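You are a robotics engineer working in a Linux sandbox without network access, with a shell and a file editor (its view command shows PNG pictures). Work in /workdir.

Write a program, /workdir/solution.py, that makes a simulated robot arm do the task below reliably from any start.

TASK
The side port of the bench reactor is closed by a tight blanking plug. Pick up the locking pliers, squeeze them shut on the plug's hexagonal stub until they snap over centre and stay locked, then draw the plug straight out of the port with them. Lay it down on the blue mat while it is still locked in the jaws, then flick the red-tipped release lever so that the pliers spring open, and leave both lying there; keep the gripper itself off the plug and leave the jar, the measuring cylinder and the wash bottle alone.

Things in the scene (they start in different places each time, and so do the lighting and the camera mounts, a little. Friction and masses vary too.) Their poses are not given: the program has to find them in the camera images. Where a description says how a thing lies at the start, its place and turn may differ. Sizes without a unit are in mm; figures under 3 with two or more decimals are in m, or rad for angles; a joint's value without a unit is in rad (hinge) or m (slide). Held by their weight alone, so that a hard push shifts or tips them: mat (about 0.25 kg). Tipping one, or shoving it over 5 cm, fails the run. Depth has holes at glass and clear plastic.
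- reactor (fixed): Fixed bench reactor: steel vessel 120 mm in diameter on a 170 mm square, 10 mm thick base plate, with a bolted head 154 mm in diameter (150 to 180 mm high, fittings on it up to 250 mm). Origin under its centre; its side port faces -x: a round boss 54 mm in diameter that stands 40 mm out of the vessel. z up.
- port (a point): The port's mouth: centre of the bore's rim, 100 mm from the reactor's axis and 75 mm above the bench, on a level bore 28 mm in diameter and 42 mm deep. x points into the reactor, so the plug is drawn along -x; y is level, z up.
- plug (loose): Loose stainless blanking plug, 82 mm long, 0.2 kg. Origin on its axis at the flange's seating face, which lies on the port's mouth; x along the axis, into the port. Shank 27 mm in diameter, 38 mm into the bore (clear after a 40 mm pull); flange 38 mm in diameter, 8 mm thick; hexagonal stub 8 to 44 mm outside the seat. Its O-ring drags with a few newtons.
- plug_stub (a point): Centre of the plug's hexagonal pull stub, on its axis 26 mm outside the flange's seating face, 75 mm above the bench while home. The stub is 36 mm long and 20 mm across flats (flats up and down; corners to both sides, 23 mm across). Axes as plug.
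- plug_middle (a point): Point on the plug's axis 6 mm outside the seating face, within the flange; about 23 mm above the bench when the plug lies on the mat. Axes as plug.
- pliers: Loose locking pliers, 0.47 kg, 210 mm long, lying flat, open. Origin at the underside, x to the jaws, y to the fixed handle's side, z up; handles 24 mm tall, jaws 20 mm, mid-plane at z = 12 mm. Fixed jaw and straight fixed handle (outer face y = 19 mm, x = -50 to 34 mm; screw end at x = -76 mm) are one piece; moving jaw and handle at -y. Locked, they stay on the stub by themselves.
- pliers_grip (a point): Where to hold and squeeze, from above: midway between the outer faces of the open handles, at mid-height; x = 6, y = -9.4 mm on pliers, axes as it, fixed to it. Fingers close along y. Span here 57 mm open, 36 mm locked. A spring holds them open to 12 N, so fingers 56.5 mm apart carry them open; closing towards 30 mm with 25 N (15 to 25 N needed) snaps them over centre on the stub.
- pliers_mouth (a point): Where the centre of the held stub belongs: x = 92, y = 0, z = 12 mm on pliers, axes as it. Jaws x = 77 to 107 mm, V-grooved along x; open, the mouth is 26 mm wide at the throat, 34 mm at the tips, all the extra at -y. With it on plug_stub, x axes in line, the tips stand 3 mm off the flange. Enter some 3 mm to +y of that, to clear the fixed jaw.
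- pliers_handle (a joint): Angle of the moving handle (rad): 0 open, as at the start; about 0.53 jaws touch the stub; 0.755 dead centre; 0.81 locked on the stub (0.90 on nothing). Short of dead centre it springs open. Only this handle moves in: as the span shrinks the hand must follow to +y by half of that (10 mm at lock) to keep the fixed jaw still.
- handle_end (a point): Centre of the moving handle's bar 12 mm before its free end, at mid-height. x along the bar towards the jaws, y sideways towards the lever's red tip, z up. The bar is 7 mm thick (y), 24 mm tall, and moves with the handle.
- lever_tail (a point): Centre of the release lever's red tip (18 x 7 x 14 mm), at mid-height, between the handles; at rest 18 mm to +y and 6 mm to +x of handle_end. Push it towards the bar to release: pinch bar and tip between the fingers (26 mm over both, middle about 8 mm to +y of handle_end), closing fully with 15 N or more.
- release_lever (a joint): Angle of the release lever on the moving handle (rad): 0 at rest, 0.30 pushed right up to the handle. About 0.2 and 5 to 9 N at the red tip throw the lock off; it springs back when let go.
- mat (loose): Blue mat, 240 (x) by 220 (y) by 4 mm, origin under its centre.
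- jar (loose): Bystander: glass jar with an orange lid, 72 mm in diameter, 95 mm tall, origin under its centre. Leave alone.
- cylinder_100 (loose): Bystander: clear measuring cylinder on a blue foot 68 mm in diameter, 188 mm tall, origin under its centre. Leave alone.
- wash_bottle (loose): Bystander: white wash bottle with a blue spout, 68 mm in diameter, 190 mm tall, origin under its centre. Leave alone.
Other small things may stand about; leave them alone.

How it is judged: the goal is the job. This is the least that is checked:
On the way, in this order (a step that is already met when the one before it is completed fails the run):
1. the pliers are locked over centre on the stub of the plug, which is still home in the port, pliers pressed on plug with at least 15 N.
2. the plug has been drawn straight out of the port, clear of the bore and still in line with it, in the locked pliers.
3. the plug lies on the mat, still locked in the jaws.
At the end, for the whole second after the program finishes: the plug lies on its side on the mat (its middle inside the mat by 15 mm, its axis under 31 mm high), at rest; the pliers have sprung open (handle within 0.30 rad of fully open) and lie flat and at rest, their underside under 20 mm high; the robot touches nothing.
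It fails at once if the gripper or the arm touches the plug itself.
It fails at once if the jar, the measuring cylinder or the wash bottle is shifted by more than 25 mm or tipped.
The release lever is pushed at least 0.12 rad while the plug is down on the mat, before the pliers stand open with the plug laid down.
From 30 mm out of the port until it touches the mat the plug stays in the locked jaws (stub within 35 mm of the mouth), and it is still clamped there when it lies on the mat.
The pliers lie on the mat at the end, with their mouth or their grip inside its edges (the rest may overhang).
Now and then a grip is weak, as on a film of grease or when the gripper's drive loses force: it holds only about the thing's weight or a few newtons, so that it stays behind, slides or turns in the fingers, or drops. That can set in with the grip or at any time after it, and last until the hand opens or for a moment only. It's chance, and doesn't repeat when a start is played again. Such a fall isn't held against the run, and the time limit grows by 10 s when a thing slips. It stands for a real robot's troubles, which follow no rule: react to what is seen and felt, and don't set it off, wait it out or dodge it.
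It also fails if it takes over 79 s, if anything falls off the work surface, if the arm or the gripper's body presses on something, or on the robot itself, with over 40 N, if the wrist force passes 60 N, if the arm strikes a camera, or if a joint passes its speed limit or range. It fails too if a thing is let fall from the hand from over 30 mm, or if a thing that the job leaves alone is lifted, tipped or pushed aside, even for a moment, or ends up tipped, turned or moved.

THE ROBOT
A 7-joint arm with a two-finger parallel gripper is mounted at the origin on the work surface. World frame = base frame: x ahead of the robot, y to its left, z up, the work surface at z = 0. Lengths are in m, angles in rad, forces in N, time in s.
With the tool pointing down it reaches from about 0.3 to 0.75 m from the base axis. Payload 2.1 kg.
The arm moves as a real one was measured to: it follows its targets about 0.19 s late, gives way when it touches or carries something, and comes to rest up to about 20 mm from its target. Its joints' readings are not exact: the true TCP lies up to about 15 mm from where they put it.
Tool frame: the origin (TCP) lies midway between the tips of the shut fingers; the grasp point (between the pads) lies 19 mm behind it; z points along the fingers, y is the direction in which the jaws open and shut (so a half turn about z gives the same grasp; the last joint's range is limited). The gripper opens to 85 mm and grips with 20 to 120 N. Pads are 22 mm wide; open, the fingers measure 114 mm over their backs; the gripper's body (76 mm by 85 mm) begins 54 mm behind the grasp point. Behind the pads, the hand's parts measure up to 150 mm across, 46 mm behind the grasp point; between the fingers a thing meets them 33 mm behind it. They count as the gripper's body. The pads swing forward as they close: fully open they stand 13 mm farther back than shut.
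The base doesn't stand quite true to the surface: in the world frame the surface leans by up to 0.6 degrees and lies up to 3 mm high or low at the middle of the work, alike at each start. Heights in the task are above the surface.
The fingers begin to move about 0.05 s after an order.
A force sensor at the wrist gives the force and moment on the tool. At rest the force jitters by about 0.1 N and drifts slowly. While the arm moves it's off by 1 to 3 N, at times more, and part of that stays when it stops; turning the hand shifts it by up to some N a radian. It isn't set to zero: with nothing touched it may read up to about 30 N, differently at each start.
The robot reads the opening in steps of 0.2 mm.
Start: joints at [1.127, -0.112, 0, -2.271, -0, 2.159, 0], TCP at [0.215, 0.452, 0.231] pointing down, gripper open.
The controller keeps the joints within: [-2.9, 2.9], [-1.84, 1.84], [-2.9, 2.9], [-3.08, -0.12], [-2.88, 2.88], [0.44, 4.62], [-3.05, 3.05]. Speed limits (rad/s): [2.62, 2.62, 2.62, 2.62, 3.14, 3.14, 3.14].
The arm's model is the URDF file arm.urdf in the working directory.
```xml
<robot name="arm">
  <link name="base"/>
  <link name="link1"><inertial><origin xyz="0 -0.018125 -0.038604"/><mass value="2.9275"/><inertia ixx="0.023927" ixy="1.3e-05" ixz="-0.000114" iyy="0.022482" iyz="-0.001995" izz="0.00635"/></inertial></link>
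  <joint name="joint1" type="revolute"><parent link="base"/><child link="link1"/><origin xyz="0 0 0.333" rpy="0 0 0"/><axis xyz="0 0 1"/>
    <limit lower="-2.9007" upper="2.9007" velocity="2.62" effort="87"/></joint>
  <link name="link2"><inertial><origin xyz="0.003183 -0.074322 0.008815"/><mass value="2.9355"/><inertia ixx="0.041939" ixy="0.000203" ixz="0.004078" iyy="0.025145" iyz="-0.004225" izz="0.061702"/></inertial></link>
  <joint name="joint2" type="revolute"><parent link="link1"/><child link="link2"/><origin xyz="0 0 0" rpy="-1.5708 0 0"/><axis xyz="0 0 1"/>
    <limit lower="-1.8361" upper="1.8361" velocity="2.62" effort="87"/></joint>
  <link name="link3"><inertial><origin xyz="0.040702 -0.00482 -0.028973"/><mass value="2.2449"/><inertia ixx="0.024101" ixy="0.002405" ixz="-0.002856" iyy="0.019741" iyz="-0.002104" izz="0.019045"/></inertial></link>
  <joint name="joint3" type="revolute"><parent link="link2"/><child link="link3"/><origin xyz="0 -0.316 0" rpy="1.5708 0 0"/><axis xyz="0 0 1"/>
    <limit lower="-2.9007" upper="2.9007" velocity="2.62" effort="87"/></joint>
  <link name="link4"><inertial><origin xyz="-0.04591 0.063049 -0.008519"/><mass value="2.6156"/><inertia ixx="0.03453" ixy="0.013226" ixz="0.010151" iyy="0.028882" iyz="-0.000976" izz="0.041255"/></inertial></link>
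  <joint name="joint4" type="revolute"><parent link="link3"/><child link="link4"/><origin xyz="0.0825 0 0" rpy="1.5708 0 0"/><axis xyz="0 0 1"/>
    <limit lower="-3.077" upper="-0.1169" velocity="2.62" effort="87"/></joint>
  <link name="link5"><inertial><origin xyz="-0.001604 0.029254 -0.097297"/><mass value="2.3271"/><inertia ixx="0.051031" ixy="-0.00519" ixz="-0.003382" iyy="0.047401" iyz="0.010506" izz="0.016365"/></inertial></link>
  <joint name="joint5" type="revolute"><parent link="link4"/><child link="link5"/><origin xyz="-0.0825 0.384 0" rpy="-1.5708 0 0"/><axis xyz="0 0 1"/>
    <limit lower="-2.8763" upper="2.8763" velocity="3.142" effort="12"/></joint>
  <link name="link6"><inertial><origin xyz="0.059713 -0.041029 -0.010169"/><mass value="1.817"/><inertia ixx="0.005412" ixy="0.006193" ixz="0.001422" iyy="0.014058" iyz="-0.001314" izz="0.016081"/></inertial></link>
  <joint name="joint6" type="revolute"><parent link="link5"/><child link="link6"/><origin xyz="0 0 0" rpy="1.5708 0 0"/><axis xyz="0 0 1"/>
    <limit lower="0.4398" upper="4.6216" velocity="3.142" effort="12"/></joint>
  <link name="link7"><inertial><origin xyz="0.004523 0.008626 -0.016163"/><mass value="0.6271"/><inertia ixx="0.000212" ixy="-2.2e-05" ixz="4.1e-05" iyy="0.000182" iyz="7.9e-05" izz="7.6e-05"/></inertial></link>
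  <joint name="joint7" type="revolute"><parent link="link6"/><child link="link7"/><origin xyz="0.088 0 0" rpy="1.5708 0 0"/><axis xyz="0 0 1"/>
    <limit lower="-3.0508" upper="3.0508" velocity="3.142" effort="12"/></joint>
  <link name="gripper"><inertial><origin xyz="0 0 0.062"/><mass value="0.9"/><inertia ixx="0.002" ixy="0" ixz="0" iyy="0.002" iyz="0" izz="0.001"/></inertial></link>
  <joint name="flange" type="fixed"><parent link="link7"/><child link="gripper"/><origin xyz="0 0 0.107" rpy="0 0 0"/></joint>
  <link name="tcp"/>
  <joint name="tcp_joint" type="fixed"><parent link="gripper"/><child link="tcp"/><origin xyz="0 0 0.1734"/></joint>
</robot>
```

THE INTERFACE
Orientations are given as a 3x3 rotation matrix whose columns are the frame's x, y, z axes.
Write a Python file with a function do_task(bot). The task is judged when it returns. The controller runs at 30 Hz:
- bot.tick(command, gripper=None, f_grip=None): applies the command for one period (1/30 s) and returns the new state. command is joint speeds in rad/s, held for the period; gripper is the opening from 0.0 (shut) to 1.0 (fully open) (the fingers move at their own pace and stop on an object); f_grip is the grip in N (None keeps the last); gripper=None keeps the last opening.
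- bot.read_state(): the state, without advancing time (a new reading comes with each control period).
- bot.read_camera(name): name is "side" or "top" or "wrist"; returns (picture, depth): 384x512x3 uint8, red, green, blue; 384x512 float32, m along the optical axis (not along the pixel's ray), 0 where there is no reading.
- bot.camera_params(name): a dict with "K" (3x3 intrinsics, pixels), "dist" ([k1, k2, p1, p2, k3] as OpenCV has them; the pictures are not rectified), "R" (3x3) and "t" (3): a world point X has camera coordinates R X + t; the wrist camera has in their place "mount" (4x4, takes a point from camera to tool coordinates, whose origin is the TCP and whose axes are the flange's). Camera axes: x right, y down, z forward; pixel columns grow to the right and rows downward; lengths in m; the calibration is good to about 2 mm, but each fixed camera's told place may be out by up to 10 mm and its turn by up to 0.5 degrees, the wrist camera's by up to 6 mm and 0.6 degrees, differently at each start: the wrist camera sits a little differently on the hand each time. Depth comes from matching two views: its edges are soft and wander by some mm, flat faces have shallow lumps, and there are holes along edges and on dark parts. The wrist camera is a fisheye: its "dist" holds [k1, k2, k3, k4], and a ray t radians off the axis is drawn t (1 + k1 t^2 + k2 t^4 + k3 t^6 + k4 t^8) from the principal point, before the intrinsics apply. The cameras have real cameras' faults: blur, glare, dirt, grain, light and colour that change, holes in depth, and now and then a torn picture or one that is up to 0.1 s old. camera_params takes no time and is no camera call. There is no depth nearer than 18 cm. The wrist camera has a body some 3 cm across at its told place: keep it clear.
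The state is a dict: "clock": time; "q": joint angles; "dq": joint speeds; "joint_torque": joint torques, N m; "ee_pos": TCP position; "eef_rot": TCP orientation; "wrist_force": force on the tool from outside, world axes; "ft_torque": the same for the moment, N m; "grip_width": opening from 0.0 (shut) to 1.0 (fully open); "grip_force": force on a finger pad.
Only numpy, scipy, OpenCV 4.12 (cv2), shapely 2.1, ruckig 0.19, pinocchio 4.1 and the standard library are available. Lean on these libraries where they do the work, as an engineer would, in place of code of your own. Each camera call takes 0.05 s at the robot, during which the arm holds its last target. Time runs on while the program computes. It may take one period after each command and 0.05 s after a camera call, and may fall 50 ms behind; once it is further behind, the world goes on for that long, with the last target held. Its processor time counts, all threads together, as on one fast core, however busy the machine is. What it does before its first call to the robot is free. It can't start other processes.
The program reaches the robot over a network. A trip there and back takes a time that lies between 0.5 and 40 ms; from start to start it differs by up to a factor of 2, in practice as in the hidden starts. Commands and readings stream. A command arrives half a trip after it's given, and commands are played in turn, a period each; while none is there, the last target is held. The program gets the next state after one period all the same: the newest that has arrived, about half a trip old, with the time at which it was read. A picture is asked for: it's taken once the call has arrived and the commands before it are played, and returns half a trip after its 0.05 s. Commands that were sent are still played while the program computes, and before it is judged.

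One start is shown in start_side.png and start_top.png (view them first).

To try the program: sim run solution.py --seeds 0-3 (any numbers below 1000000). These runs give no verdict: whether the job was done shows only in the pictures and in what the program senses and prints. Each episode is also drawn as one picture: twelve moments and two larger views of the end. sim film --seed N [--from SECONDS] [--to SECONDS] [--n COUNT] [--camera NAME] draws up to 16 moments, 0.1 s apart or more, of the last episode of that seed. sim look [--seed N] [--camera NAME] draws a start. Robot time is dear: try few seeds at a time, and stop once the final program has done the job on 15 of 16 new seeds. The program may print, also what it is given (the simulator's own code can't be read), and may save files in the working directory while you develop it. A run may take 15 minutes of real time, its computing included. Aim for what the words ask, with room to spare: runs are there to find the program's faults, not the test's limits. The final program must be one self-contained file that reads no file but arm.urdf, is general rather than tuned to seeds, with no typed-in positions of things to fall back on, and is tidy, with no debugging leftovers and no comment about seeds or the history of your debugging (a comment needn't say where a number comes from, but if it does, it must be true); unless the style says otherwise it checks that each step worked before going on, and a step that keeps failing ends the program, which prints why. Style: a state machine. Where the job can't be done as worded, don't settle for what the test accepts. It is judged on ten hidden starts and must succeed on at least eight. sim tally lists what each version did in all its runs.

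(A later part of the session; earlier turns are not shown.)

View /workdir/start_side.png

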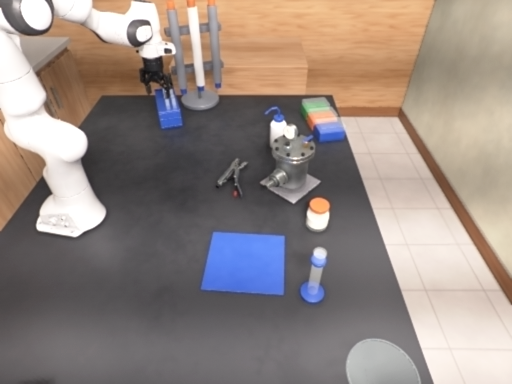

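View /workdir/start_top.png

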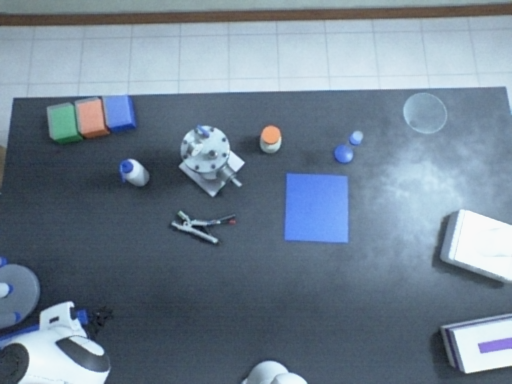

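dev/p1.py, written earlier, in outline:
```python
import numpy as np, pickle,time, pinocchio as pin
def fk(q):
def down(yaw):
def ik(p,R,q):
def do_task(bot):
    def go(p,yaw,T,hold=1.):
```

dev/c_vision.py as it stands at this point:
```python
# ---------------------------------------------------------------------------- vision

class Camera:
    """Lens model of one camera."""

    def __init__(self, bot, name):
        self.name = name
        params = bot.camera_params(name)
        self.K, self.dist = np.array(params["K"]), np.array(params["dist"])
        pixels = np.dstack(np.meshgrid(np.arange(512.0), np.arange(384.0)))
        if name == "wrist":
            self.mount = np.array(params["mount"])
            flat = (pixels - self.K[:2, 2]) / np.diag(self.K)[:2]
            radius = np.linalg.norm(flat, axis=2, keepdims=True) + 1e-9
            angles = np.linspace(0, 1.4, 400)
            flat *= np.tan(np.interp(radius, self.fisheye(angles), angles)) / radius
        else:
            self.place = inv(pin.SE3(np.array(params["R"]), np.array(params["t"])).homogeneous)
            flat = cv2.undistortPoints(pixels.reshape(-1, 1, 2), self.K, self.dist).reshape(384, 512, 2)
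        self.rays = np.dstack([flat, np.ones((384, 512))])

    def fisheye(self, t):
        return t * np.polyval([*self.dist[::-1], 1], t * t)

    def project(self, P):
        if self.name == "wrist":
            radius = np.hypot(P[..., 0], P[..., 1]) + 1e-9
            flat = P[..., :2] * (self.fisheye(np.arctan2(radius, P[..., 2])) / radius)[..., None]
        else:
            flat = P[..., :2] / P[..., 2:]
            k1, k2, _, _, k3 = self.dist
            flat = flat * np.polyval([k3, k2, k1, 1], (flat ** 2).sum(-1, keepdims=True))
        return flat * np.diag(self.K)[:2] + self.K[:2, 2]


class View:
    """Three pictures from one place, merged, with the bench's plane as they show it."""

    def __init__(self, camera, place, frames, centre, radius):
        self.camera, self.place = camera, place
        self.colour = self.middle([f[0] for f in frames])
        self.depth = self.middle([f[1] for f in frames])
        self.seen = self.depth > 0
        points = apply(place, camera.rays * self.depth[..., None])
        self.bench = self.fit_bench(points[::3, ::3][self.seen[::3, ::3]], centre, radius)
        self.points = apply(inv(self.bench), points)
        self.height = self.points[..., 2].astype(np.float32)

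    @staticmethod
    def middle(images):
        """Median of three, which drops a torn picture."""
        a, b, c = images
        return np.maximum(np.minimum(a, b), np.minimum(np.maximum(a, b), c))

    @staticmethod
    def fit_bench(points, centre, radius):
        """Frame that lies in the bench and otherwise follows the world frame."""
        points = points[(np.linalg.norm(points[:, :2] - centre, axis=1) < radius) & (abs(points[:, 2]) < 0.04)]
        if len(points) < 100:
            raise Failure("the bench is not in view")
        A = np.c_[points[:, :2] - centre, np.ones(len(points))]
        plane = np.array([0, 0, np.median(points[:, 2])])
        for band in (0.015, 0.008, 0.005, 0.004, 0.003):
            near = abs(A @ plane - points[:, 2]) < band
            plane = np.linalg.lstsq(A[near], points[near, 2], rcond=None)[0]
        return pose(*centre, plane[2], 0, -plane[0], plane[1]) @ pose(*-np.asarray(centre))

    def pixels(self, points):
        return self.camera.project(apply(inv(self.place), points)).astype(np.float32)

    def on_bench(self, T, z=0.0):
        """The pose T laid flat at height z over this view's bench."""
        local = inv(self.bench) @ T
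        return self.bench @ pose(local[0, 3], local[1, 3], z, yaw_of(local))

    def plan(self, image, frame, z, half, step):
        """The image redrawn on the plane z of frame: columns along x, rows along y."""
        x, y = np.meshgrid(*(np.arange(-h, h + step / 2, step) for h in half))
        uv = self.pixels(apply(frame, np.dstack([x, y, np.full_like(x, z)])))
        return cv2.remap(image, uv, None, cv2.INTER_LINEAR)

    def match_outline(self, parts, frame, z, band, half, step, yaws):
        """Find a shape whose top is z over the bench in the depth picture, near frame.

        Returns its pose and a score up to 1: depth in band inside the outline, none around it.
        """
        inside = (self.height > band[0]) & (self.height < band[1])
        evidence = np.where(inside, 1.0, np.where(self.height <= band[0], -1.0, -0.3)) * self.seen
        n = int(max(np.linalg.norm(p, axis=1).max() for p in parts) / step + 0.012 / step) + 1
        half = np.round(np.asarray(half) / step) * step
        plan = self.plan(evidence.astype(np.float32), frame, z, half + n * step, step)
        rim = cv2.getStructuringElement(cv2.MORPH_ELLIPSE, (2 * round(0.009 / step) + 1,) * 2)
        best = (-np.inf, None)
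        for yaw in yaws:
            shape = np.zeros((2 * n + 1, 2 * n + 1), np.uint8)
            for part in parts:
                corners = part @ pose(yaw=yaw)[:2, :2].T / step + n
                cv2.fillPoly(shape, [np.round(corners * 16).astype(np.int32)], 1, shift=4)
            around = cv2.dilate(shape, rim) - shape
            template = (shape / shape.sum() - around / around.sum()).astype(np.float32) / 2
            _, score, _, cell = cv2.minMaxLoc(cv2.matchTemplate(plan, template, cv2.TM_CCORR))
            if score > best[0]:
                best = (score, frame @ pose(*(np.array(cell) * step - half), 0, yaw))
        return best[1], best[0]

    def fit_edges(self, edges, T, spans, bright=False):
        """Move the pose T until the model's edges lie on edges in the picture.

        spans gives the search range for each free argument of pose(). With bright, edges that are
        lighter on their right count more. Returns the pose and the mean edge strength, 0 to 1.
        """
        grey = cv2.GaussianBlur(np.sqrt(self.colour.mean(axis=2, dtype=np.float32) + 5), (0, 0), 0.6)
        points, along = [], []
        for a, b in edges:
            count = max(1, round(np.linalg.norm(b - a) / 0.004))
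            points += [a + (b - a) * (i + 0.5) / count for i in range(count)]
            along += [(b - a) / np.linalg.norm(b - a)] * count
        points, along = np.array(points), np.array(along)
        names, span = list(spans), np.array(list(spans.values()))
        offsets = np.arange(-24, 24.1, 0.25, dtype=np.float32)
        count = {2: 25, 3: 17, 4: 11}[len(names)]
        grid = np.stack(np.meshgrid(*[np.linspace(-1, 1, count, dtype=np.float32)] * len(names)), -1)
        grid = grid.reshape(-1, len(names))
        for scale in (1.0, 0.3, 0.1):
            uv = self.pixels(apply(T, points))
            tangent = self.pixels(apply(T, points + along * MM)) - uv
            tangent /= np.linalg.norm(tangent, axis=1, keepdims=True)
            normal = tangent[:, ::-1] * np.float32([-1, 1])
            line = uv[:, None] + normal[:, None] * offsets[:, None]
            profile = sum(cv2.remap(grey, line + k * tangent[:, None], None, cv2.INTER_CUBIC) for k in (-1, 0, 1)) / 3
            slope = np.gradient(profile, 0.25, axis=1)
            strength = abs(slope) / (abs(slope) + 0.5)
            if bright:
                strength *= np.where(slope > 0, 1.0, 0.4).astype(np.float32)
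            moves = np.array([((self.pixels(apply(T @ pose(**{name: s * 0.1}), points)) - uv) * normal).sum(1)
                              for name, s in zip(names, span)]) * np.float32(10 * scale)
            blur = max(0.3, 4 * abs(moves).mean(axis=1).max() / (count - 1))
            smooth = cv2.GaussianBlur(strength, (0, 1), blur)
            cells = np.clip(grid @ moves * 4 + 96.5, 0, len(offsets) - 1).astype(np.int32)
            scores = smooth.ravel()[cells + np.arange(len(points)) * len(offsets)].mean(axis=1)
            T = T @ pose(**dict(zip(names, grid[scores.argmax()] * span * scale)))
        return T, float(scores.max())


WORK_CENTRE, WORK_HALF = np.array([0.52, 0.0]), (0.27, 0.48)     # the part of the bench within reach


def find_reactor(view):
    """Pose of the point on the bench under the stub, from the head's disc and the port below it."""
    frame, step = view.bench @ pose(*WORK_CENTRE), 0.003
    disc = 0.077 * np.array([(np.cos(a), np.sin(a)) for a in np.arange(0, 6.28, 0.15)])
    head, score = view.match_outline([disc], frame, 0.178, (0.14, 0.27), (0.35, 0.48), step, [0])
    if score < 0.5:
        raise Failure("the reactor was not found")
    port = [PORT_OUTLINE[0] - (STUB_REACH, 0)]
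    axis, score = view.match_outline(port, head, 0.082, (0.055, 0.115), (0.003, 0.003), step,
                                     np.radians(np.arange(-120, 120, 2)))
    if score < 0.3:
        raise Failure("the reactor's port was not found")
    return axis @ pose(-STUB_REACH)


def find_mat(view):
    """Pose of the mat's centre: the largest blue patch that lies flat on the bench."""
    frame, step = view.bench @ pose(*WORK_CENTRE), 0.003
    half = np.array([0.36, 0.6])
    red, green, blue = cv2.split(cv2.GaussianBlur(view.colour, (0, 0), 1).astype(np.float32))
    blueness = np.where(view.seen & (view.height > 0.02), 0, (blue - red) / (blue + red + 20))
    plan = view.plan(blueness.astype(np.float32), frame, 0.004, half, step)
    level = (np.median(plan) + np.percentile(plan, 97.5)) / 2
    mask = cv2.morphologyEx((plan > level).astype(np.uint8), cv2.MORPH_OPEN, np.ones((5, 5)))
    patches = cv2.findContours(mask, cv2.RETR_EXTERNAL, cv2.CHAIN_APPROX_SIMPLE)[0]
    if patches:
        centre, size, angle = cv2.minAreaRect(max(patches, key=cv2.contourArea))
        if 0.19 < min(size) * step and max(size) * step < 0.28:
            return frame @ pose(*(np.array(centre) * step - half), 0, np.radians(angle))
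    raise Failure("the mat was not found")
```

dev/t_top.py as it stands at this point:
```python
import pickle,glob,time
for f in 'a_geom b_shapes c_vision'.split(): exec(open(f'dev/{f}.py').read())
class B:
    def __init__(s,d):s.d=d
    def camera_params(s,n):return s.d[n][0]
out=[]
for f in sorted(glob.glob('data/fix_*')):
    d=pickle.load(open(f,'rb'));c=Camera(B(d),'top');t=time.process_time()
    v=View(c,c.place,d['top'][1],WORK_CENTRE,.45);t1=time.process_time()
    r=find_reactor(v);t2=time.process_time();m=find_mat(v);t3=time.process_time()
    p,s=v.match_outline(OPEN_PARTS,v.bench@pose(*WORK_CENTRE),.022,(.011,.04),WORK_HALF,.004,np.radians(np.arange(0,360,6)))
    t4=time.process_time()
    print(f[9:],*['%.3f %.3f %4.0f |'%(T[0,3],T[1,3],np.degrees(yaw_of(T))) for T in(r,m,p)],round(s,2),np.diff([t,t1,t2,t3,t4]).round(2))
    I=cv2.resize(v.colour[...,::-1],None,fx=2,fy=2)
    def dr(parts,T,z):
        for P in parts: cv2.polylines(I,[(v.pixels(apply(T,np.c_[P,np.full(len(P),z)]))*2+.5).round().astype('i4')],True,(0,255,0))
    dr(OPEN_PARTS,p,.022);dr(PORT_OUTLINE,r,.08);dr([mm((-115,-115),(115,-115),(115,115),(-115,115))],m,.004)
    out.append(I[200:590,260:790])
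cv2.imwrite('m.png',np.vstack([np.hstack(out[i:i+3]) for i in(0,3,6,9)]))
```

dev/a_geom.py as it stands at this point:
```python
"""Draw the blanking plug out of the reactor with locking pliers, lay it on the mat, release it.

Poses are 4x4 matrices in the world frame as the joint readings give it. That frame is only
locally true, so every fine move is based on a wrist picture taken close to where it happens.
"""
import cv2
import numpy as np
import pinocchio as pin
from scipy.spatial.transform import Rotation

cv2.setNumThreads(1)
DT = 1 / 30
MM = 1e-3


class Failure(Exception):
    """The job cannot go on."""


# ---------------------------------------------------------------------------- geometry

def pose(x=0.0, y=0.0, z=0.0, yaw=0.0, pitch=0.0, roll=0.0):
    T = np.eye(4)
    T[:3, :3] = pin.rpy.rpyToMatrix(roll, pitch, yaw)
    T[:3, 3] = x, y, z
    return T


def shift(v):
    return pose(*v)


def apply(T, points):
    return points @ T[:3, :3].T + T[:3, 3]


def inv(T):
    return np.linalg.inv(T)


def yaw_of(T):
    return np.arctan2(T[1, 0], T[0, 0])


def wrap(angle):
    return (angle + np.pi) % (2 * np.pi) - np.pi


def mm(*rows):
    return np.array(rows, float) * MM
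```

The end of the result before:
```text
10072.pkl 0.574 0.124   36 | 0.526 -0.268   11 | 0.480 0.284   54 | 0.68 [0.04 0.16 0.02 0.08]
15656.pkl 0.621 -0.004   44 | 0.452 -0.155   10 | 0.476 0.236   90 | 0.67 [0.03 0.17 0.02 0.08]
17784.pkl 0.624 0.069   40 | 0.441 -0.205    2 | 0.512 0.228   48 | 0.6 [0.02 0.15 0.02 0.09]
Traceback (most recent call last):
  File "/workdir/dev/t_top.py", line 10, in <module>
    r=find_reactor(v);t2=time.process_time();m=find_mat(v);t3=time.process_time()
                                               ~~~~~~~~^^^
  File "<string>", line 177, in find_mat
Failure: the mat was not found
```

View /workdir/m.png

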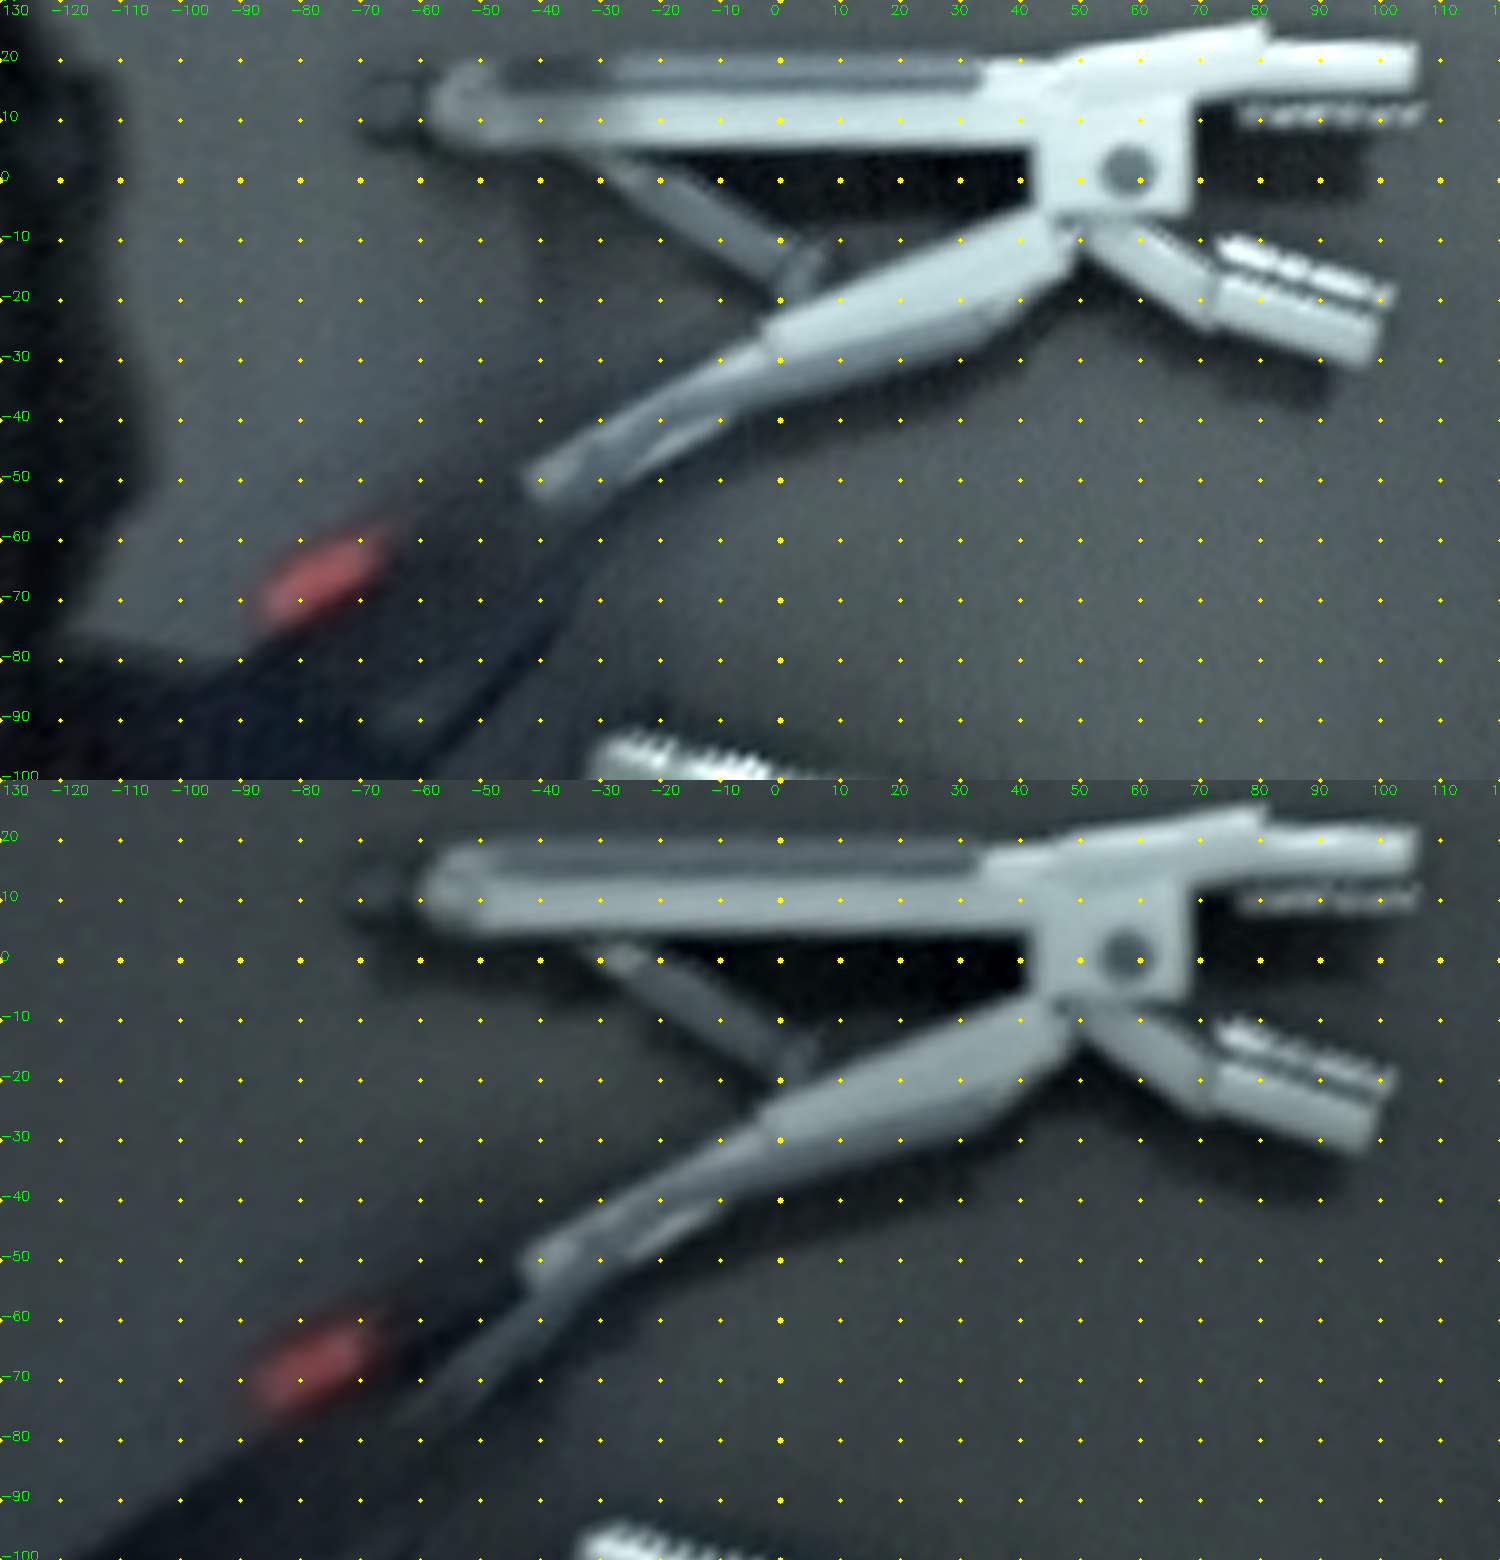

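```bash
cd /workdir; python3 - <<'E'
s=open('dev/c_vision.py').read()
a=s.index('    def match_outline');b=s.index('        n = int(max(')
s=s[:a]+'''    def raised(self, low, high):
        """Per pixel: 1 at a height in the band, -1 below it, 0 without a reading."""
        return np.select([~self.seen, self.height < low, self.height > high], [0, -1, -0.3], 1)

    def match_outline(self, parts, evidence, frame, z, half, step, yaws):
        """Find an outline that lies z above frame, within half of its origin and at one of yaws.

        Returns its pose and a score up to 1: evidence high inside the outline and low around it.
        """
'''+s[b:]
s=s.replace("[disc], frame, 0.178, (0.14, 0.27), ","[disc], view.raised(0.14, 0.27), frame, 0.178, ")
s=s.replace("port, head, 0.082, (0.055, 0.115), ","port, view.raised(0.055, 0.115), head, 0.082, ")
a=s.index('def find_mat')
s=s[:a]+'''def find_mat(view):
    """Pose of the mat's centre: a blue rectangle that lies flat on the bench."""
    red, _, blue = cv2.split(cv2.GaussianBlur(view.colour, (0, 0), 1).astype(np.float32))
    blueness = (blue - red) / (blue + red + 20)
    flat = view.seen & (abs(view.height) < 0.015)
    low, high = np.percentile(blueness[flat], [50, 99])
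    evidence = np.clip((blueness - low) / (high - low) * 3 - 1.5, -1, 1) * flat
    outline = [mm((-120, -110), (120, -110), (120, 110), (-120, 110))]
    mat, score = view.match_outline(outline, evidence, view.bench @ pose(*WORK_CENTRE), 0.004, WORK_HALF, 0.005,
                                    np.radians(np.arange(-90, 90, 4)))
    if score < 0.35:
        raise Failure("the mat was not found")
    return mat


'''
open('dev/c_vision.py','w').write(s)
E
sed -i 's/match_outline(OPEN_PARTS,v.bench@pose(\*WORK_CENTRE),.022,(.011,.04),/match_outline(OPEN_PARTS,v.raised(.011,.04),v.bench@pose(*WORK_CENTRE),.022,/' dev/t_top.py; python3 dev/t_top.py
```

View /workdir/m.png

```text
10072.pkl 0.574 0.124   36 | 0.510 -0.270  -82 | 0.480 0.284   54 | 0.68 [0.03 0.15 0.06 0.07]
15656.pkl 0.621 -0.004   44 | 0.450 -0.155   14 | 0.476 0.236   90 | 0.67 [0.02 0.14 0.05 0.07]
17784.pkl 0.624 0.069   40 | 0.440 -0.205    2 | 0.512 0.228   48 | 0.6 [0.02 0.14 0.06 0.08]
34248.pkl 0.613 -0.022   50 | 0.555 -0.220   14 | 0.508 0.236   66 | 0.7 [0.02 0.17 0.06 0.07]
4696.pkl 0.640 0.064   36 | 0.500 -0.245   -2 | 0.540 0.272   66 | 0.63 [0.02 0.16 0.06 0.08]
50310.pkl 0.648 0.093   40 | 0.530 -0.255   -2 | 0.516 0.324   66 | 0.64 [0.03 0.16 0.07 0.09]
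63484.pkl 0.647 0.030   54 | 0.445 -0.150   14 | 0.492 0.232   30 | 0.62 [0.02 0.16 0.07 0.08]
75851.pkl 0.581 0.132   54 | 0.550 -0.315   -2 | 0.428 0.212   48 | 0.57 [0.03 0.16 0.07 0.07]
81969.pkl 0.567 0.147   40 | 0.425 -0.195   -2 | 0.460 0.260   66 | 0.62 [0.02 0.16 0.07 0.08]
90957.pkl 0.595 0.069   38 | 0.520 -0.215    2 | 0.508 0.300   42 | 0.61 [0.02 0.17 0.07 0.08]
9116.pkl 0.607 0.057   38 | 0.490 -0.230   14 | 0.444 0.272   42 | 0.58 [0.03 0.16 0.06 0.08]
92958.pkl 0.612 0.069   42 | 0.545 -0.225   14 | 0.440 0.276   42 | 0.66 [0.02 0.16 0.06 0.09]
```

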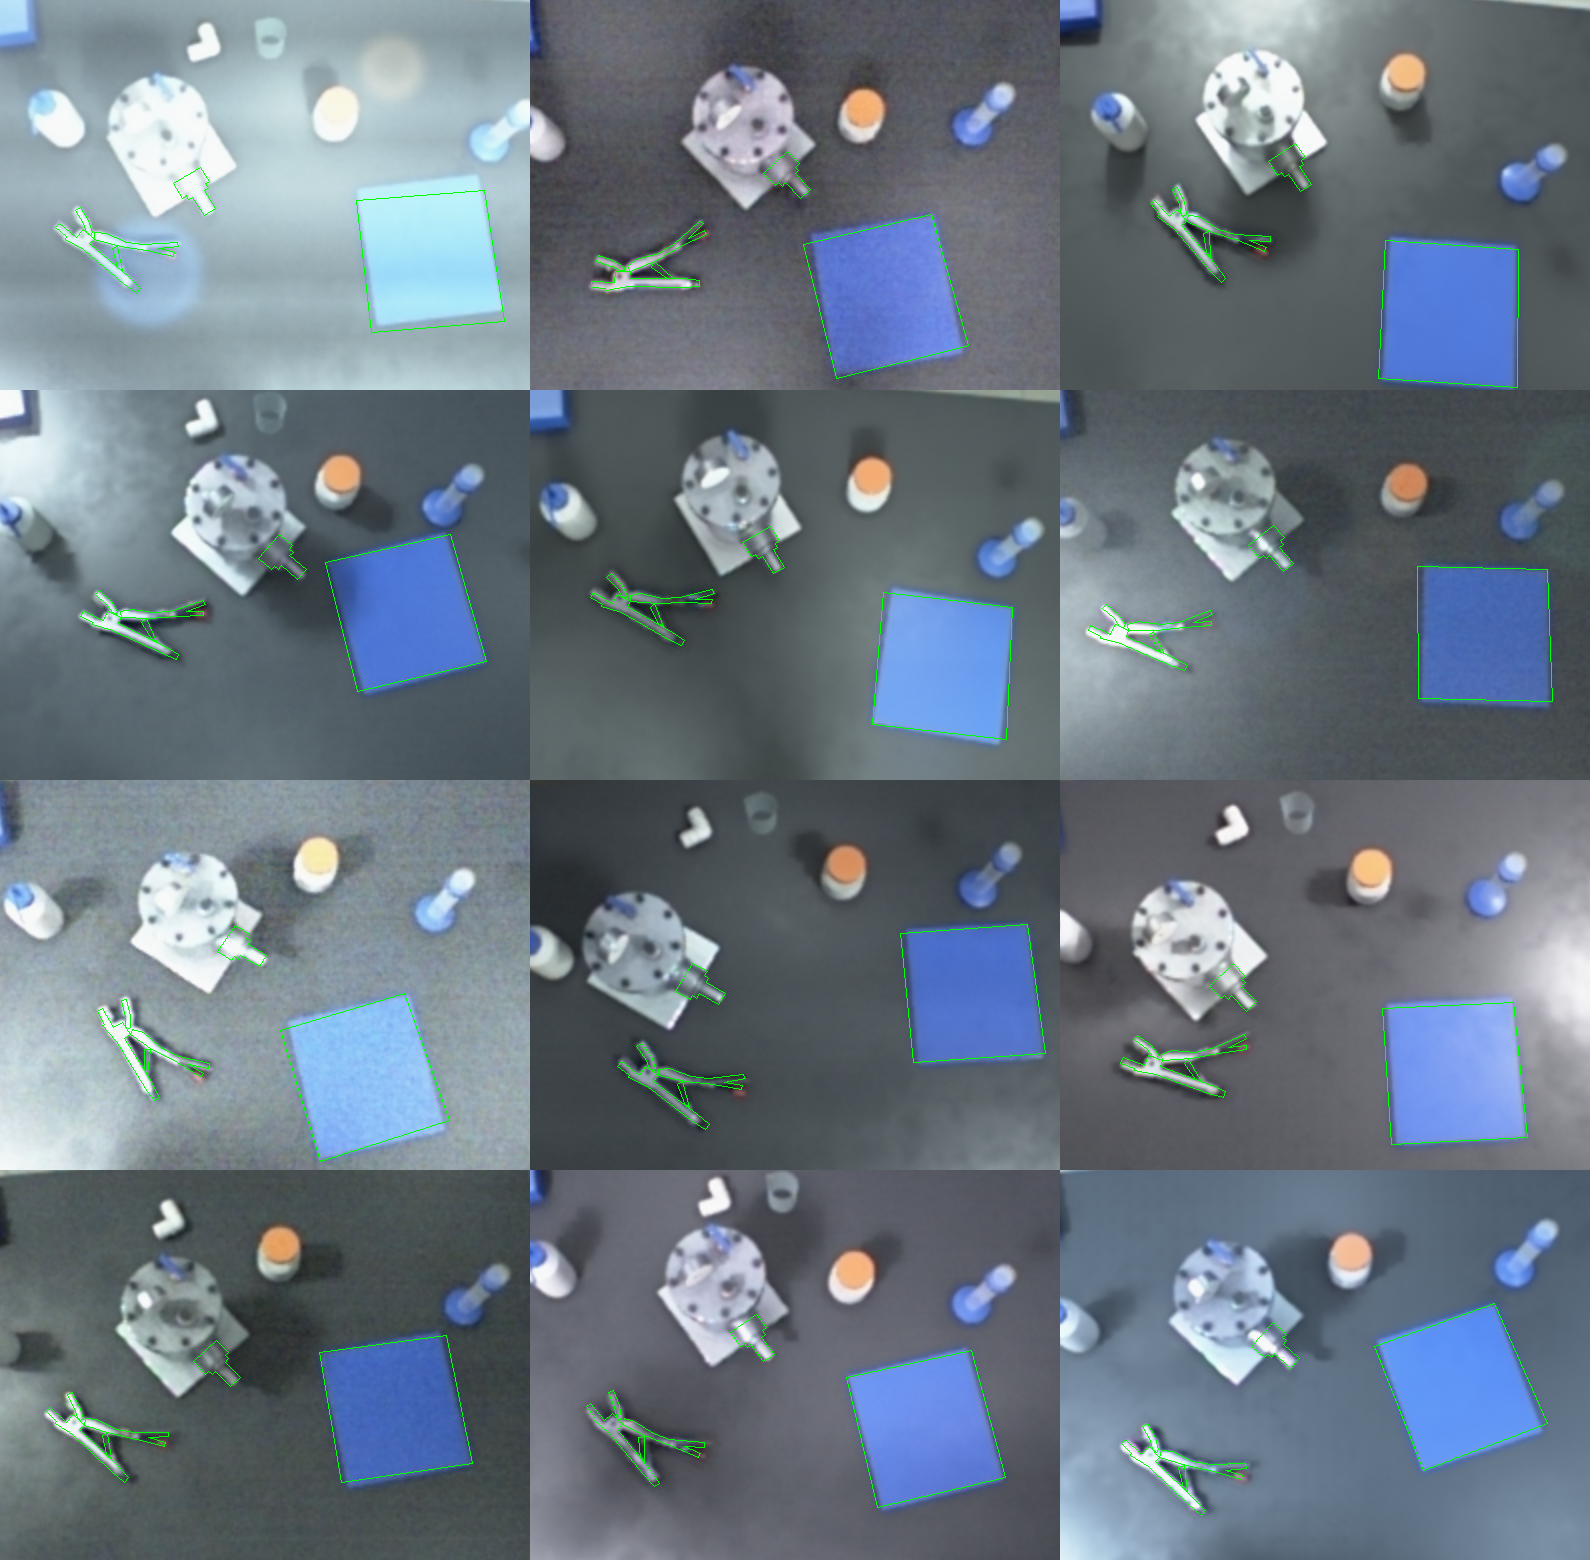

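```bash
cd /workdir; cat > dev/t_ik.py <<'E'
import sys;sys.path.insert(0,'dev')
from p1 import *
np.set_printoptions(precision=2,suppress=True)
for p in ([.49,.23,0],[.42,.2,.1],[.54,.3,0],[.5,0,.07],[.35,-.2,0]):
  for q3 in (-1,-.5,0,.5,1):
    q=np.array([.4-q3,.4,q3,-2.2,0,2.6,2.9]);R=down(np.arctan2(p[1],p[0])+.1)
    for i in range(100):
        p0,R0=fk(q);e=np.r_[p-p0,pin.log3(R@R0.T)]
        J=pin.computeFrameJacobian(M,D,q,F,pin.LOCAL_WORLD_ALIGNED).copy();J[:,2]=0
        q+=.3*np.linalg.pinv(J)@e
    print(p,q)
E
python3 dev/t_ik.py
```

```text
[0.49, 0.23, 0] [ 1.47  0.79 -1.   -2.17  1.02  2.36  2.38]
[0.49, 0.23, 0] [ 0.98  0.5  -0.5  -2.22  0.47  2.62  2.71]
[0.49, 0.23, 0] [ 0.44  0.43 -0.   -2.24 -0.    2.67  3.04]
[0.49, 0.23, 0] [-0.1   0.5   0.5  -2.22 -0.47  2.62  3.37]
[0.49, 0.23, 0] [-0.59  0.79  1.   -2.17 -1.02  2.36  3.7 ]
[0.42, 0.2, 0.1] [ 1.45  0.04 -1.   -2.51  0.06  2.53  3.  ]
[0.42, 0.2, 0.1] [ 0.95  0.02 -0.5  -2.51  0.02  2.53  3.03]
[0.42, 0.2, 0.1] [ 0.44  0.02 -0.   -2.51 -0.    2.53  3.04]
[0.42, 0.2, 0.1] [-0.06  0.02  0.5  -2.51 -0.02  2.53  3.06]
[0.42, 0.2, 0.1] [-0.56  0.04  1.   -2.51 -0.06  2.53  3.08]
[0.54, 0.3, 0] [ 1.41  0.97 -1.   -1.87  1.04  2.21  2.43]
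[0.54, 0.3, 0] [ 0.99  0.67 -0.5  -1.93  0.5   2.47  2.72]
[0.54, 0.3, 0] [ 0.51  0.59  0.   -1.95 -0.    2.54  3.04]
[0.54, 0.3, 0] [ 0.02  0.67  0.5  -1.93 -0.5   2.47  3.36]
[0.54, 0.3, 0] [-0.4   0.97  1.   -1.87 -1.04  2.21  3.65]
[0.5, 0, 0.07] [ 1.03  0.34 -1.   -2.38  0.49  2.51  2.7 ]
[0.5, 0, 0.07] [ 0.51  0.2  -0.5  -2.4   0.18  2.57  2.92]
[0.5, 0, 0.07] [-0.    0.17 -0.   -2.4  -0.    2.57  3.04]
[0.5, 0, 0.07] [-0.51  0.2   0.5  -2.4  -0.18  2.57  3.17]
[0.5, 0, 0.07] [-1.03  0.34  1.   -2.38 -0.49  2.51  3.39]
[0.35, -0.2, 0] [ 0.65  0.39 -1.   -2.64  0.89  2.71  2.41]
[0.35, -0.2, 0] [ 0.06  0.21 -0.5  -2.69  0.36  2.86  2.78]
[0.35, -0.2, 0] [-0.52  0.17 -0.   -2.71 -0.    2.88  3.04]
[0.35, -0.2, 0] [-1.1   0.21  0.5  -2.69 -0.36  2.86  3.3 ]
[0.35, -0.2, 0] [-1.69  0.39  1.   -2.64 -0.89  2.71  3.67]
```

```bash
cd /workdir; sed -i 's/^from scipy.spatial.transform import Rotation/import ruckig/' dev/a_geom.py
cat > dev/d_arm.py <<'E'
# ---------------------------------------------------------------------------- arm

class Arm:
    """Moves the hand frame: origin at the TCP, x towards the wrist camera, z up the fingers.

    The arm acts like a soft spring with dry friction in its joints. The constants below were fitted
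    to its motion; they turn a wanted torque into an offset of the joint targets.
    """
    TOOL = np.diag([-1.0, 1, -1, 1])
    STIFFNESS = np.diag([380.0] * 3 + [15.5] * 3), np.diag([40.0, 30, 50, 25, 35, 25, 10])
    DAMPING = np.diag([34.0] * 3 + [2.0] * 3), np.diag([4.7, 6.6, 5.8, 5.3, 3.4, 2, 1])
    FRICTION = np.array([0.78, 1.08, 0.58, 0.82, 0.68, 0.74, 0.45])
    WRIST_RANGE = 2.97

    def __init__(self, bot):
        self.bot = bot
        self.model = pin.buildModelFromUrdf("arm.urdf")
        self.data = self.model.createData()
        self.tcp, self.flange = self.model.getFrameId("tcp"), self.model.getFrameId("gripper")
        self.state = bot.read_state()
        self.target = np.array(self.state["q"])
        self.plan = [self.target] * 4           # latest planned joint angles, newest last
        self.goal = self.hand
        self.bias = np.array([0, -1.0, 0, 0, 0, 0, 0])
        self.load = 0.0                         # weight in the hand, N
        self.soft = False                       # in contact: stop learning the bias
        self.opening, self.grip = 0.085, 25.0
        self.forces = [np.array(self.state["wrist_force"])] * 4

    @property
    def hand(self):
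        return pin.SE3(np.array(self.state["eef_rot"]), np.array(self.state["ee_pos"])).homogeneous @ self.TOOL

    @property
    def width(self):
        return self.state["grip_width"] * 0.085

    @property
    def force(self):
        return np.mean(self.forces, axis=0)

    def solve(self, H, elbow):
        """Joint angles for a hand pose with joint 3 at elbow; the last joint stops at its range."""
        q, want = self.plan[-1].copy(), H @ self.TOOL
        q[2] = elbow
        for _ in range(6):
            J = pin.computeFrameJacobian(self.model, self.data, q, self.tcp, pin.LOCAL_WORLD_ALIGNED)
            now = pin.updateFramePlacement(self.model, self.data, self.tcp)
            error = np.r_[want[:3, 3] - now.translation, pin.log3(want[:3, :3] @ now.rotation.T)]
            if abs(error).max() < 1e-6:
                break
            J[:, 2] = 0
            q += J.T @ np.linalg.solve(J @ J.T + 1e-5 * np.eye(6), error)
        q[6] = np.clip(q[6], -self.WRIST_RANGE, self.WRIST_RANGE)
        if (q < self.model.lowerPositionLimit + 0.04).any() or (q > self.model.upperPositionLimit - 0.04).any():
            raise Failure("a pose is out of reach")
        return q

    def step(self, H=None, elbow=None):
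        """One control period towards the hand pose H."""
        self.goal = self.goal if H is None else H
        q = self.solve(self.goal, self.plan[-1][2] if elbow is None else elbow)
        error = self.plan[-3] - self.state["q"]
        speed = (q - self.plan[-1]) / DT
        acceleration = (q - 2 * self.plan[-1] + self.plan[-2]) / DT ** 2
        self.plan = self.plan[1:] + [q]
        J = pin.computeFrameJacobian(self.model, self.data, q, self.flange, pin.LOCAL_WORLD_ALIGNED)
        K, B = (J.T @ tool @ J + joint for tool, joint in (self.STIFFNESS, self.DAMPING))
        if not self.soft:
            self.bias = np.clip(self.bias + 2 * DT * K @ np.clip(error, -0.004, 0.004), -6, 6)
        inertia = pin.rnea(self.model, self.data, q, speed, np.clip(acceleration, -5, 5)).copy()
        inertia -= pin.computeGeneralizedGravity(self.model, self.data, q)
        friction = 0.75 * self.FRICTION * np.clip(speed / 0.01 + error / 0.002, -1, 1)
        torque = inertia + B @ speed + friction + self.bias + J[2] * self.load
        wanted = q + 0.6 * np.clip(error, -0.02, 0.02) + np.linalg.solve(K, torque)
        wanted[6] = np.clip(wanted[6], -3.03, 3.03)
        command = np.clip((wanted - self.target) / DT, -2.1, 2.1)
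        self.target = self.target + command * DT
        self.state = self.bot.tick(command, gripper=self.opening / 0.085, f_grip=self.grip)
        self.forces = self.forces[1:] + [np.array(self.state["wrist_force"])]

    def wait(self, seconds):
        for _ in range(round(seconds / DT)):
            self.step()

    def settle(self, tolerance=0.001, timeout=1.0):
        self.wait(0.13)
        for _ in range(round(timeout / DT)):
            if np.linalg.norm((self.hand - self.goal)[:3, 3]) < tolerance and abs(self.state["dq"]).max() < 0.015:
                return
            self.step()

    @staticmethod
    def angles(H, near):
        """Yaw, pitch and roll of H, with the yaw on the turn closest to near."""
        roll, pitch, yaw = pin.rpy.matrixToRpy(H[:3, :3])
        return np.array([near + wrap(yaw - near), pitch, roll])

    def path(self, H, via=None):
        """Hand pose and elbow angle as a function of progress from the present goal to H.

        The position follows a parabola drawn towards via. Near the end of the last joint's range
        the elbow swings out, which adds to it.
        """
        q, start, end = self.plan[-1], self.goal[:3, 3], H[:3, 3]
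        via = (start + end) / 2 if via is None else via
        first = self.angles(self.goal, np.arctan2(start[1], start[0]) + np.pi - q[6])
        bearing = np.arctan2(end[1], end[0]) + np.pi
        last = self.angles(H, bearing - 0.1 * np.sign(q[6] + 1))
        wrist = bearing - last[0]
        elbow = -np.sign(wrist) * np.clip(2.2 * (abs(wrist) - 2.88), 0, 1)

        def at(s):
            position = (1 - s) ** 2 * start + 2 * s * (1 - s) * via + s ** 2 * end
            return pose(*position, *(first + s * (last - first))), q[2] + s * (elbow - q[2])

        length = 2 * max(np.linalg.norm(via - start), np.linalg.norm(end - via))
        return at, length, max(abs(last - first).max(), abs(elbow - q[2]))

    def move(self, H, speed=0.3, via=None, until=None):
        """Move the hand to H. Stops early, and returns False, once until() is true."""
        at, length, turn = self.path(H, via)
        size = max(length, turn * speed / 1.5, 1e-4)
        request, timing = ruckig.InputParameter(1), ruckig.Trajectory(1)
        request.target_position = [size]
        request.max_velocity, request.max_acceleration, request.max_jerk = [speed], [2.5 * speed], [12 * speed]
        ruckig.Ruckig(1).calculate(request, timing)
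        for t in np.arange(DT, timing.duration + DT, DT):
            self.step(*at(timing.at_time(min(t, timing.duration))[0][0] / size))
            if until and until():
                return False
        return True

    def fingers(self, opening, grip=None):
        """Open or close and wait until the fingers have stopped."""
        self.opening, self.grip = opening, grip or self.grip
        self.wait(0.2)
        for _ in range(30):
            before = self.width
            self.wait(2 * DT)
            if abs(self.width - before) < 0.3 * MM:
                return


def setback(width):
    """How far the fingertips stand behind the TCP: they swing on 57 mm links, 13 mm back when open."""
    sine = width / 0.114 - 0.103
    return 0.057 * (0.995 - np.sqrt(1 - sine ** 2))


E
cat > dev/e_try.py <<'E'
import pickle,time
np.set_printoptions(precision=1,suppress=True,linewidth=170)
def desc(T):
    r=pin.rpy.matrixToRpy(T[:3,:3]);return np.r_[T[:3,3]*1e3,np.degrees(r[::-1])]
def do_task(bot):
    rec={'views':[],'log':[],'params':{n:bot.camera_params(n) for n in('top','wrist','side')}}
    try: run(bot,rec)
    finally: pickle.dump(rec,open('data/try_%d.pkl'%abs(rec['params']['top']['t'][0]*1e6),'wb'))
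def run(bot,rec):
    top,wr=Camera(bot,'top'),Camera(bot,'wrist');arm=Arm(bot)
    st=arm.step
    def step(*a):
        st(*a);rec['log'].append((arm.state,arm.goal,arm.opening,arm.bias))
    arm.step=step
    def say(n,*a):print('%.1f'%arm.state['clock'],n,*a)
    def look(tag):
        arm.settle();H=arm.hand;fr=[bot.read_camera('wrist') for i in range(3)];arm.step()
        v=View(wr,H@arm.TOOL@wr.mount,fr,H[:2,3],.3);rec['views'].append((tag,H,fr));say(tag,'err',desc(inv(arm.goal)@H),'bench',desc(v.bench@pose(*H[:2,3]))[2:],'F',arm.force);return v
    v=View(top,top.place,[bot.read_camera('top') for i in range(3)],WORK_CENTRE,.45)
    port=find_reactor(v);mat=find_mat(v)
    pl,s=v.match_outline(OPEN_PARTS,v.raised(.011,.04),v.bench@pose(*WORK_CENTRE),.022,WORK_HALF,.004,np.radians(np.arange(0,360,6)))
    say('top',desc(port),desc(pl))
    arm.move(port@pose(-.09,0,.19),.45);v=look('port')
    port,s=v.match_outline(PORT_OUTLINE,v.raised(.06,.115),v.on_bench(port),.082,(.035,.035),.0015,np.radians(np.arange(-6,7,2)));say('depth',desc(port),s)
    port,s=v.fit_edges(PORT_EDGES,port,dict(x=.006,y=.006,yaw=.08));say('edge',desc(port),s);rec['port']=port
    arm.move(pl@pose(-.005,-.009,.11),.35);v=look('pliers')
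    pl,s=v.match_outline(OPEN_PARTS,v.raised(.011,.04),v.on_bench(pl),.022,(.035,.035),.0015,np.radians(np.arange(-8,9,2)));say('depth',desc(pl),s)
    pl,s=v.fit_edges(OPEN_EDGES,pl,dict(x=.005,y=.005,yaw=.05),True);say('edge',desc(pl),s);rec['pl']=pl
    arm.opening=.08
    arm.move(pl@pose(.006,-.0094,0),.15);arm.settle();say('down',desc(inv(arm.goal)@arm.hand),arm.force)
    arm.soft=True
    arm.fingers(.064,25)
    while arm.opening>.052 and arm.state['grip_force']<5:
        arm.opening-=.0004;arm.step();print('%.1f/%.1f/%.1f'%(arm.opening*1e3,arm.width*1e3,arm.state['grip_force']),end=' ')
    arm.fingers(arm.width-.0007);say('grip',arm.width,arm.state['grip_force'])
    v=look('gripped');pl,s=v.fit_edges(OPEN_EDGES,v.on_bench(pl),dict(x=.006,y=.008,yaw=.05),True);held=inv(arm.hand)@pl;say('held',desc(held),s);rec['held']=held
    arm.load=4.6;arm.soft=False
    arm.move(pose(z=.045)@arm.goal,.15);v=look('lifted')
    p2,s=v.fit_edges(OPEN_EDGES,arm.hand@held,dict(x=.005,y=.004,yaw=.04,pitch=.1),True);say('held',desc(inv(arm.hand)@p2),s,arm.width,arm.state['grip_force'])
    seat=pose(-.092,0,.063)
    arm.move(port@pose(-.048,.005)@seat@inv(held),.25,via=(port@pose(-.22,.13,.05))[:3,3]);v=look('standoff')
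    p2,s=v.fit_edges(OPEN_EDGES,arm.hand@held,dict(x=.005,y=.004,yaw=.04,pitch=.1),True);say('held',desc(inv(arm.hand)@p2),s)
    port,s=v.fit_edges(PORT_EDGES,v.on_bench(port),dict(x=.006,y=.006,yaw=.05));say('edge',desc(port),s);rec['port2']=port
    arm.move(port@pose(-.04,.005)@seat@inv(held),.05);arm.settle();f0=arm.force;arm.soft=True
    def F():return port[:3,:3].T@(arm.force-f0)
    arm.move(port@pose(-.002,.0025)@seat@inv(held),.035);v=look('entered');say('F',F())
    H0=arm.goal;w0=arm.width;arm.grip=30
    for i in range(45):
        arm.opening=max(.03,arm.opening-.0007)
        d=w0-max(arm.width,.036);u=min(1,d/.012)
        arm.step(H0@pose(0,d/2-.0025*u,setback(w0)-setback(arm.width)))
        if i%3==0:say('sq',round(arm.opening*1e3,1),round(arm.width*1e3,1),round(arm.state['grip_force'],1),F(),desc(inv(arm.goal)@arm.hand))
    arm.fingers(.03,70);say('w',arm.width,arm.state['grip_force']);v=look('locked');say('F',F())
    H0=arm.hand;arm.move(H0,.03)
    def pr():
        if len(rec['log'])%5==0:say('pull',F(),desc(inv(H0)@arm.hand),round(arm.width*1e3,1))
    arm.move(shift(-port[:3,0]*.065)@H0,.04,until=pr);arm.load=6.6;arm.soft=False;v=look('out')
    p2,s=v.fit_edges(FIXED_EDGES,arm.hand@pose(0,-.0105,-.0034)@held,dict(x=.005,y=.004,yaw=.04,pitch=.1),True);held=inv(arm.hand)@p2;say('held',desc(held),s)
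    lay=mat@pose(yaw=yaw_of(port)-yaw_of(mat))@pose(-.05)
    arm.move(lay@pose(z=.06)@inv(held),.2);v=look('overmat');f0=arm.force
    lay=v.on_bench(lay)
    def pr():
        if len(rec['log'])%3==0:say('lay',F(),desc(inv(lay)@arm.hand@held))
        return F()[2]>5
    arm.move(lay@pose(z=.018,pitch=-.03)@inv(held),.1);arm.soft=True
    arm.move(lay@pose(z=-.005,pitch=-.03)@inv(held),.025,until=pr);arm.load=0;arm.move(arm.hand,.05);arm.fingers(.06);arm.soft=False
    arm.move(pose(z=.06)@arm.goal,.15);v=look('laid');rec['lay']=lay
    arm.opening=.085
    arm.move(lay@pose(-.09,-.02,.1),.2);v=look('lever')
    arm.move(lay@pose(-.12,-.02,.05),.2);v=look('lever2')
E
cat > dev/mk.sh <<'E'
cat dev/a_geom.py dev/b_shapes.py dev/c_vision.py dev/d_arm.py dev/e_try.py > dev/try.py
E
sh dev/mk.sh; sim run dev/try.py --seeds 1
```

```text
seed 1: stopped at 10.85 s: the program stopped with an error, or used up its computing time (10.85 s, 0.17 s of it while the program computed)
  peaks (forces smoothed over 0.04 s; joint_speed as a share of its limit): {'wrist_N': 4.53, 'joint_speed': 0.35}
  printed:
    Traceback (most recent call last):
      File "/workdir/dev/try.py", line 433, in do_task
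        try: run(bot,rec)
             ~~~^^^^^^^^^
      File "/workdir/dev/try.py", line 462, in run
        v=look('gripped');pl,s=v.fit_edges(OPEN_EDGES,v.on_bench(pl),dict(x=.006,y=.008,yaw=.05),True);held=inv(arm.hand)@pl;say('held',desc(held),s);rec['held']=held
      File "/workdir/dev/try.py", line 444, in look
        v=View(wr,H@arm.TOOL@wr.mount,fr,H[:2,3],.3);rec['views'].append((tag,H,fr));say(tag,'err',desc(inv(arm.goal)@H),'bench',desc(v.bench@pose(*H[:2,3]))[2:],'F',arm.force);return v
      File "/workdir/dev/try.py", line 142, in __init__
        self.bench = self.fit_bench(points[::3, ::3][self.seen[::3, ::3]], centre, radius)
                     ~~~~~~~~~~~~~~^^^^^^^^^^^^^^^^^^^^^^^^^^^^^^^^^^^^^^^^^^^^^^^^^^^^^^^
      File "/workdir/dev/try.py", line 157, in fit_bench
        raise Failure("the bench is not in view")
    program.Failure: the bench is not in view
    0.0 top [636.2 112.1  -5.2  58.    0.1   0.5] [500.  260.   -3.6  72.   -0.    0.5]
    4.5 port err [ 0.7 -0.7 -0.1 -0.   0.  -0.1] bench [ 6.6  0.  -0.9 -0.7] F [-4.7  0.8 -4. ]
    4.5 depth [649.9  94.8   6.8  60.    0.1  -1.1] 0.5370062589645386
    4.5 edge [651.7  94.6   6.8  60.7   0.2  -1.1] 0.6566965579986572
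    7.1 pliers err [-0.9 -0.1  0.4  0.   0.   0. ] bench [ 6.3  0.  -0.9 -0.1] F [-6.   0.1 -4. ]
    7.1 depth [514.2 241.2   6.4  76.   -0.1  -0.9] 0.6466658711433411
    7.1 edge [513.5 242.    6.4  75.4  -0.1  -0.9] 0.8376166820526123
    8.6 down [ 0.9 -0.1  0.4 -0.1 -0.1  0. ] [-6.3 -0.1 -4.1]
    63.6/63.9/0.0 63.2/63.8/0.0 62.8/63.3/0.0 62.4/62.9/0.5 62.0/62.6/0.8 61.6/62.1/0.7 61.2/61.8/0.7 60.8/61.3/0.9 60.4/61.0/1.2 60.0/60.6/1.3 59.6/60.1/1.3 59.2/59.8/3.5 58.8/59.5/6.0 9.5 grip 0.05898442622950819 9.608665850828402
seed 1 drawn, picture: /workdir/pics/film_15_1.png
1 run
```

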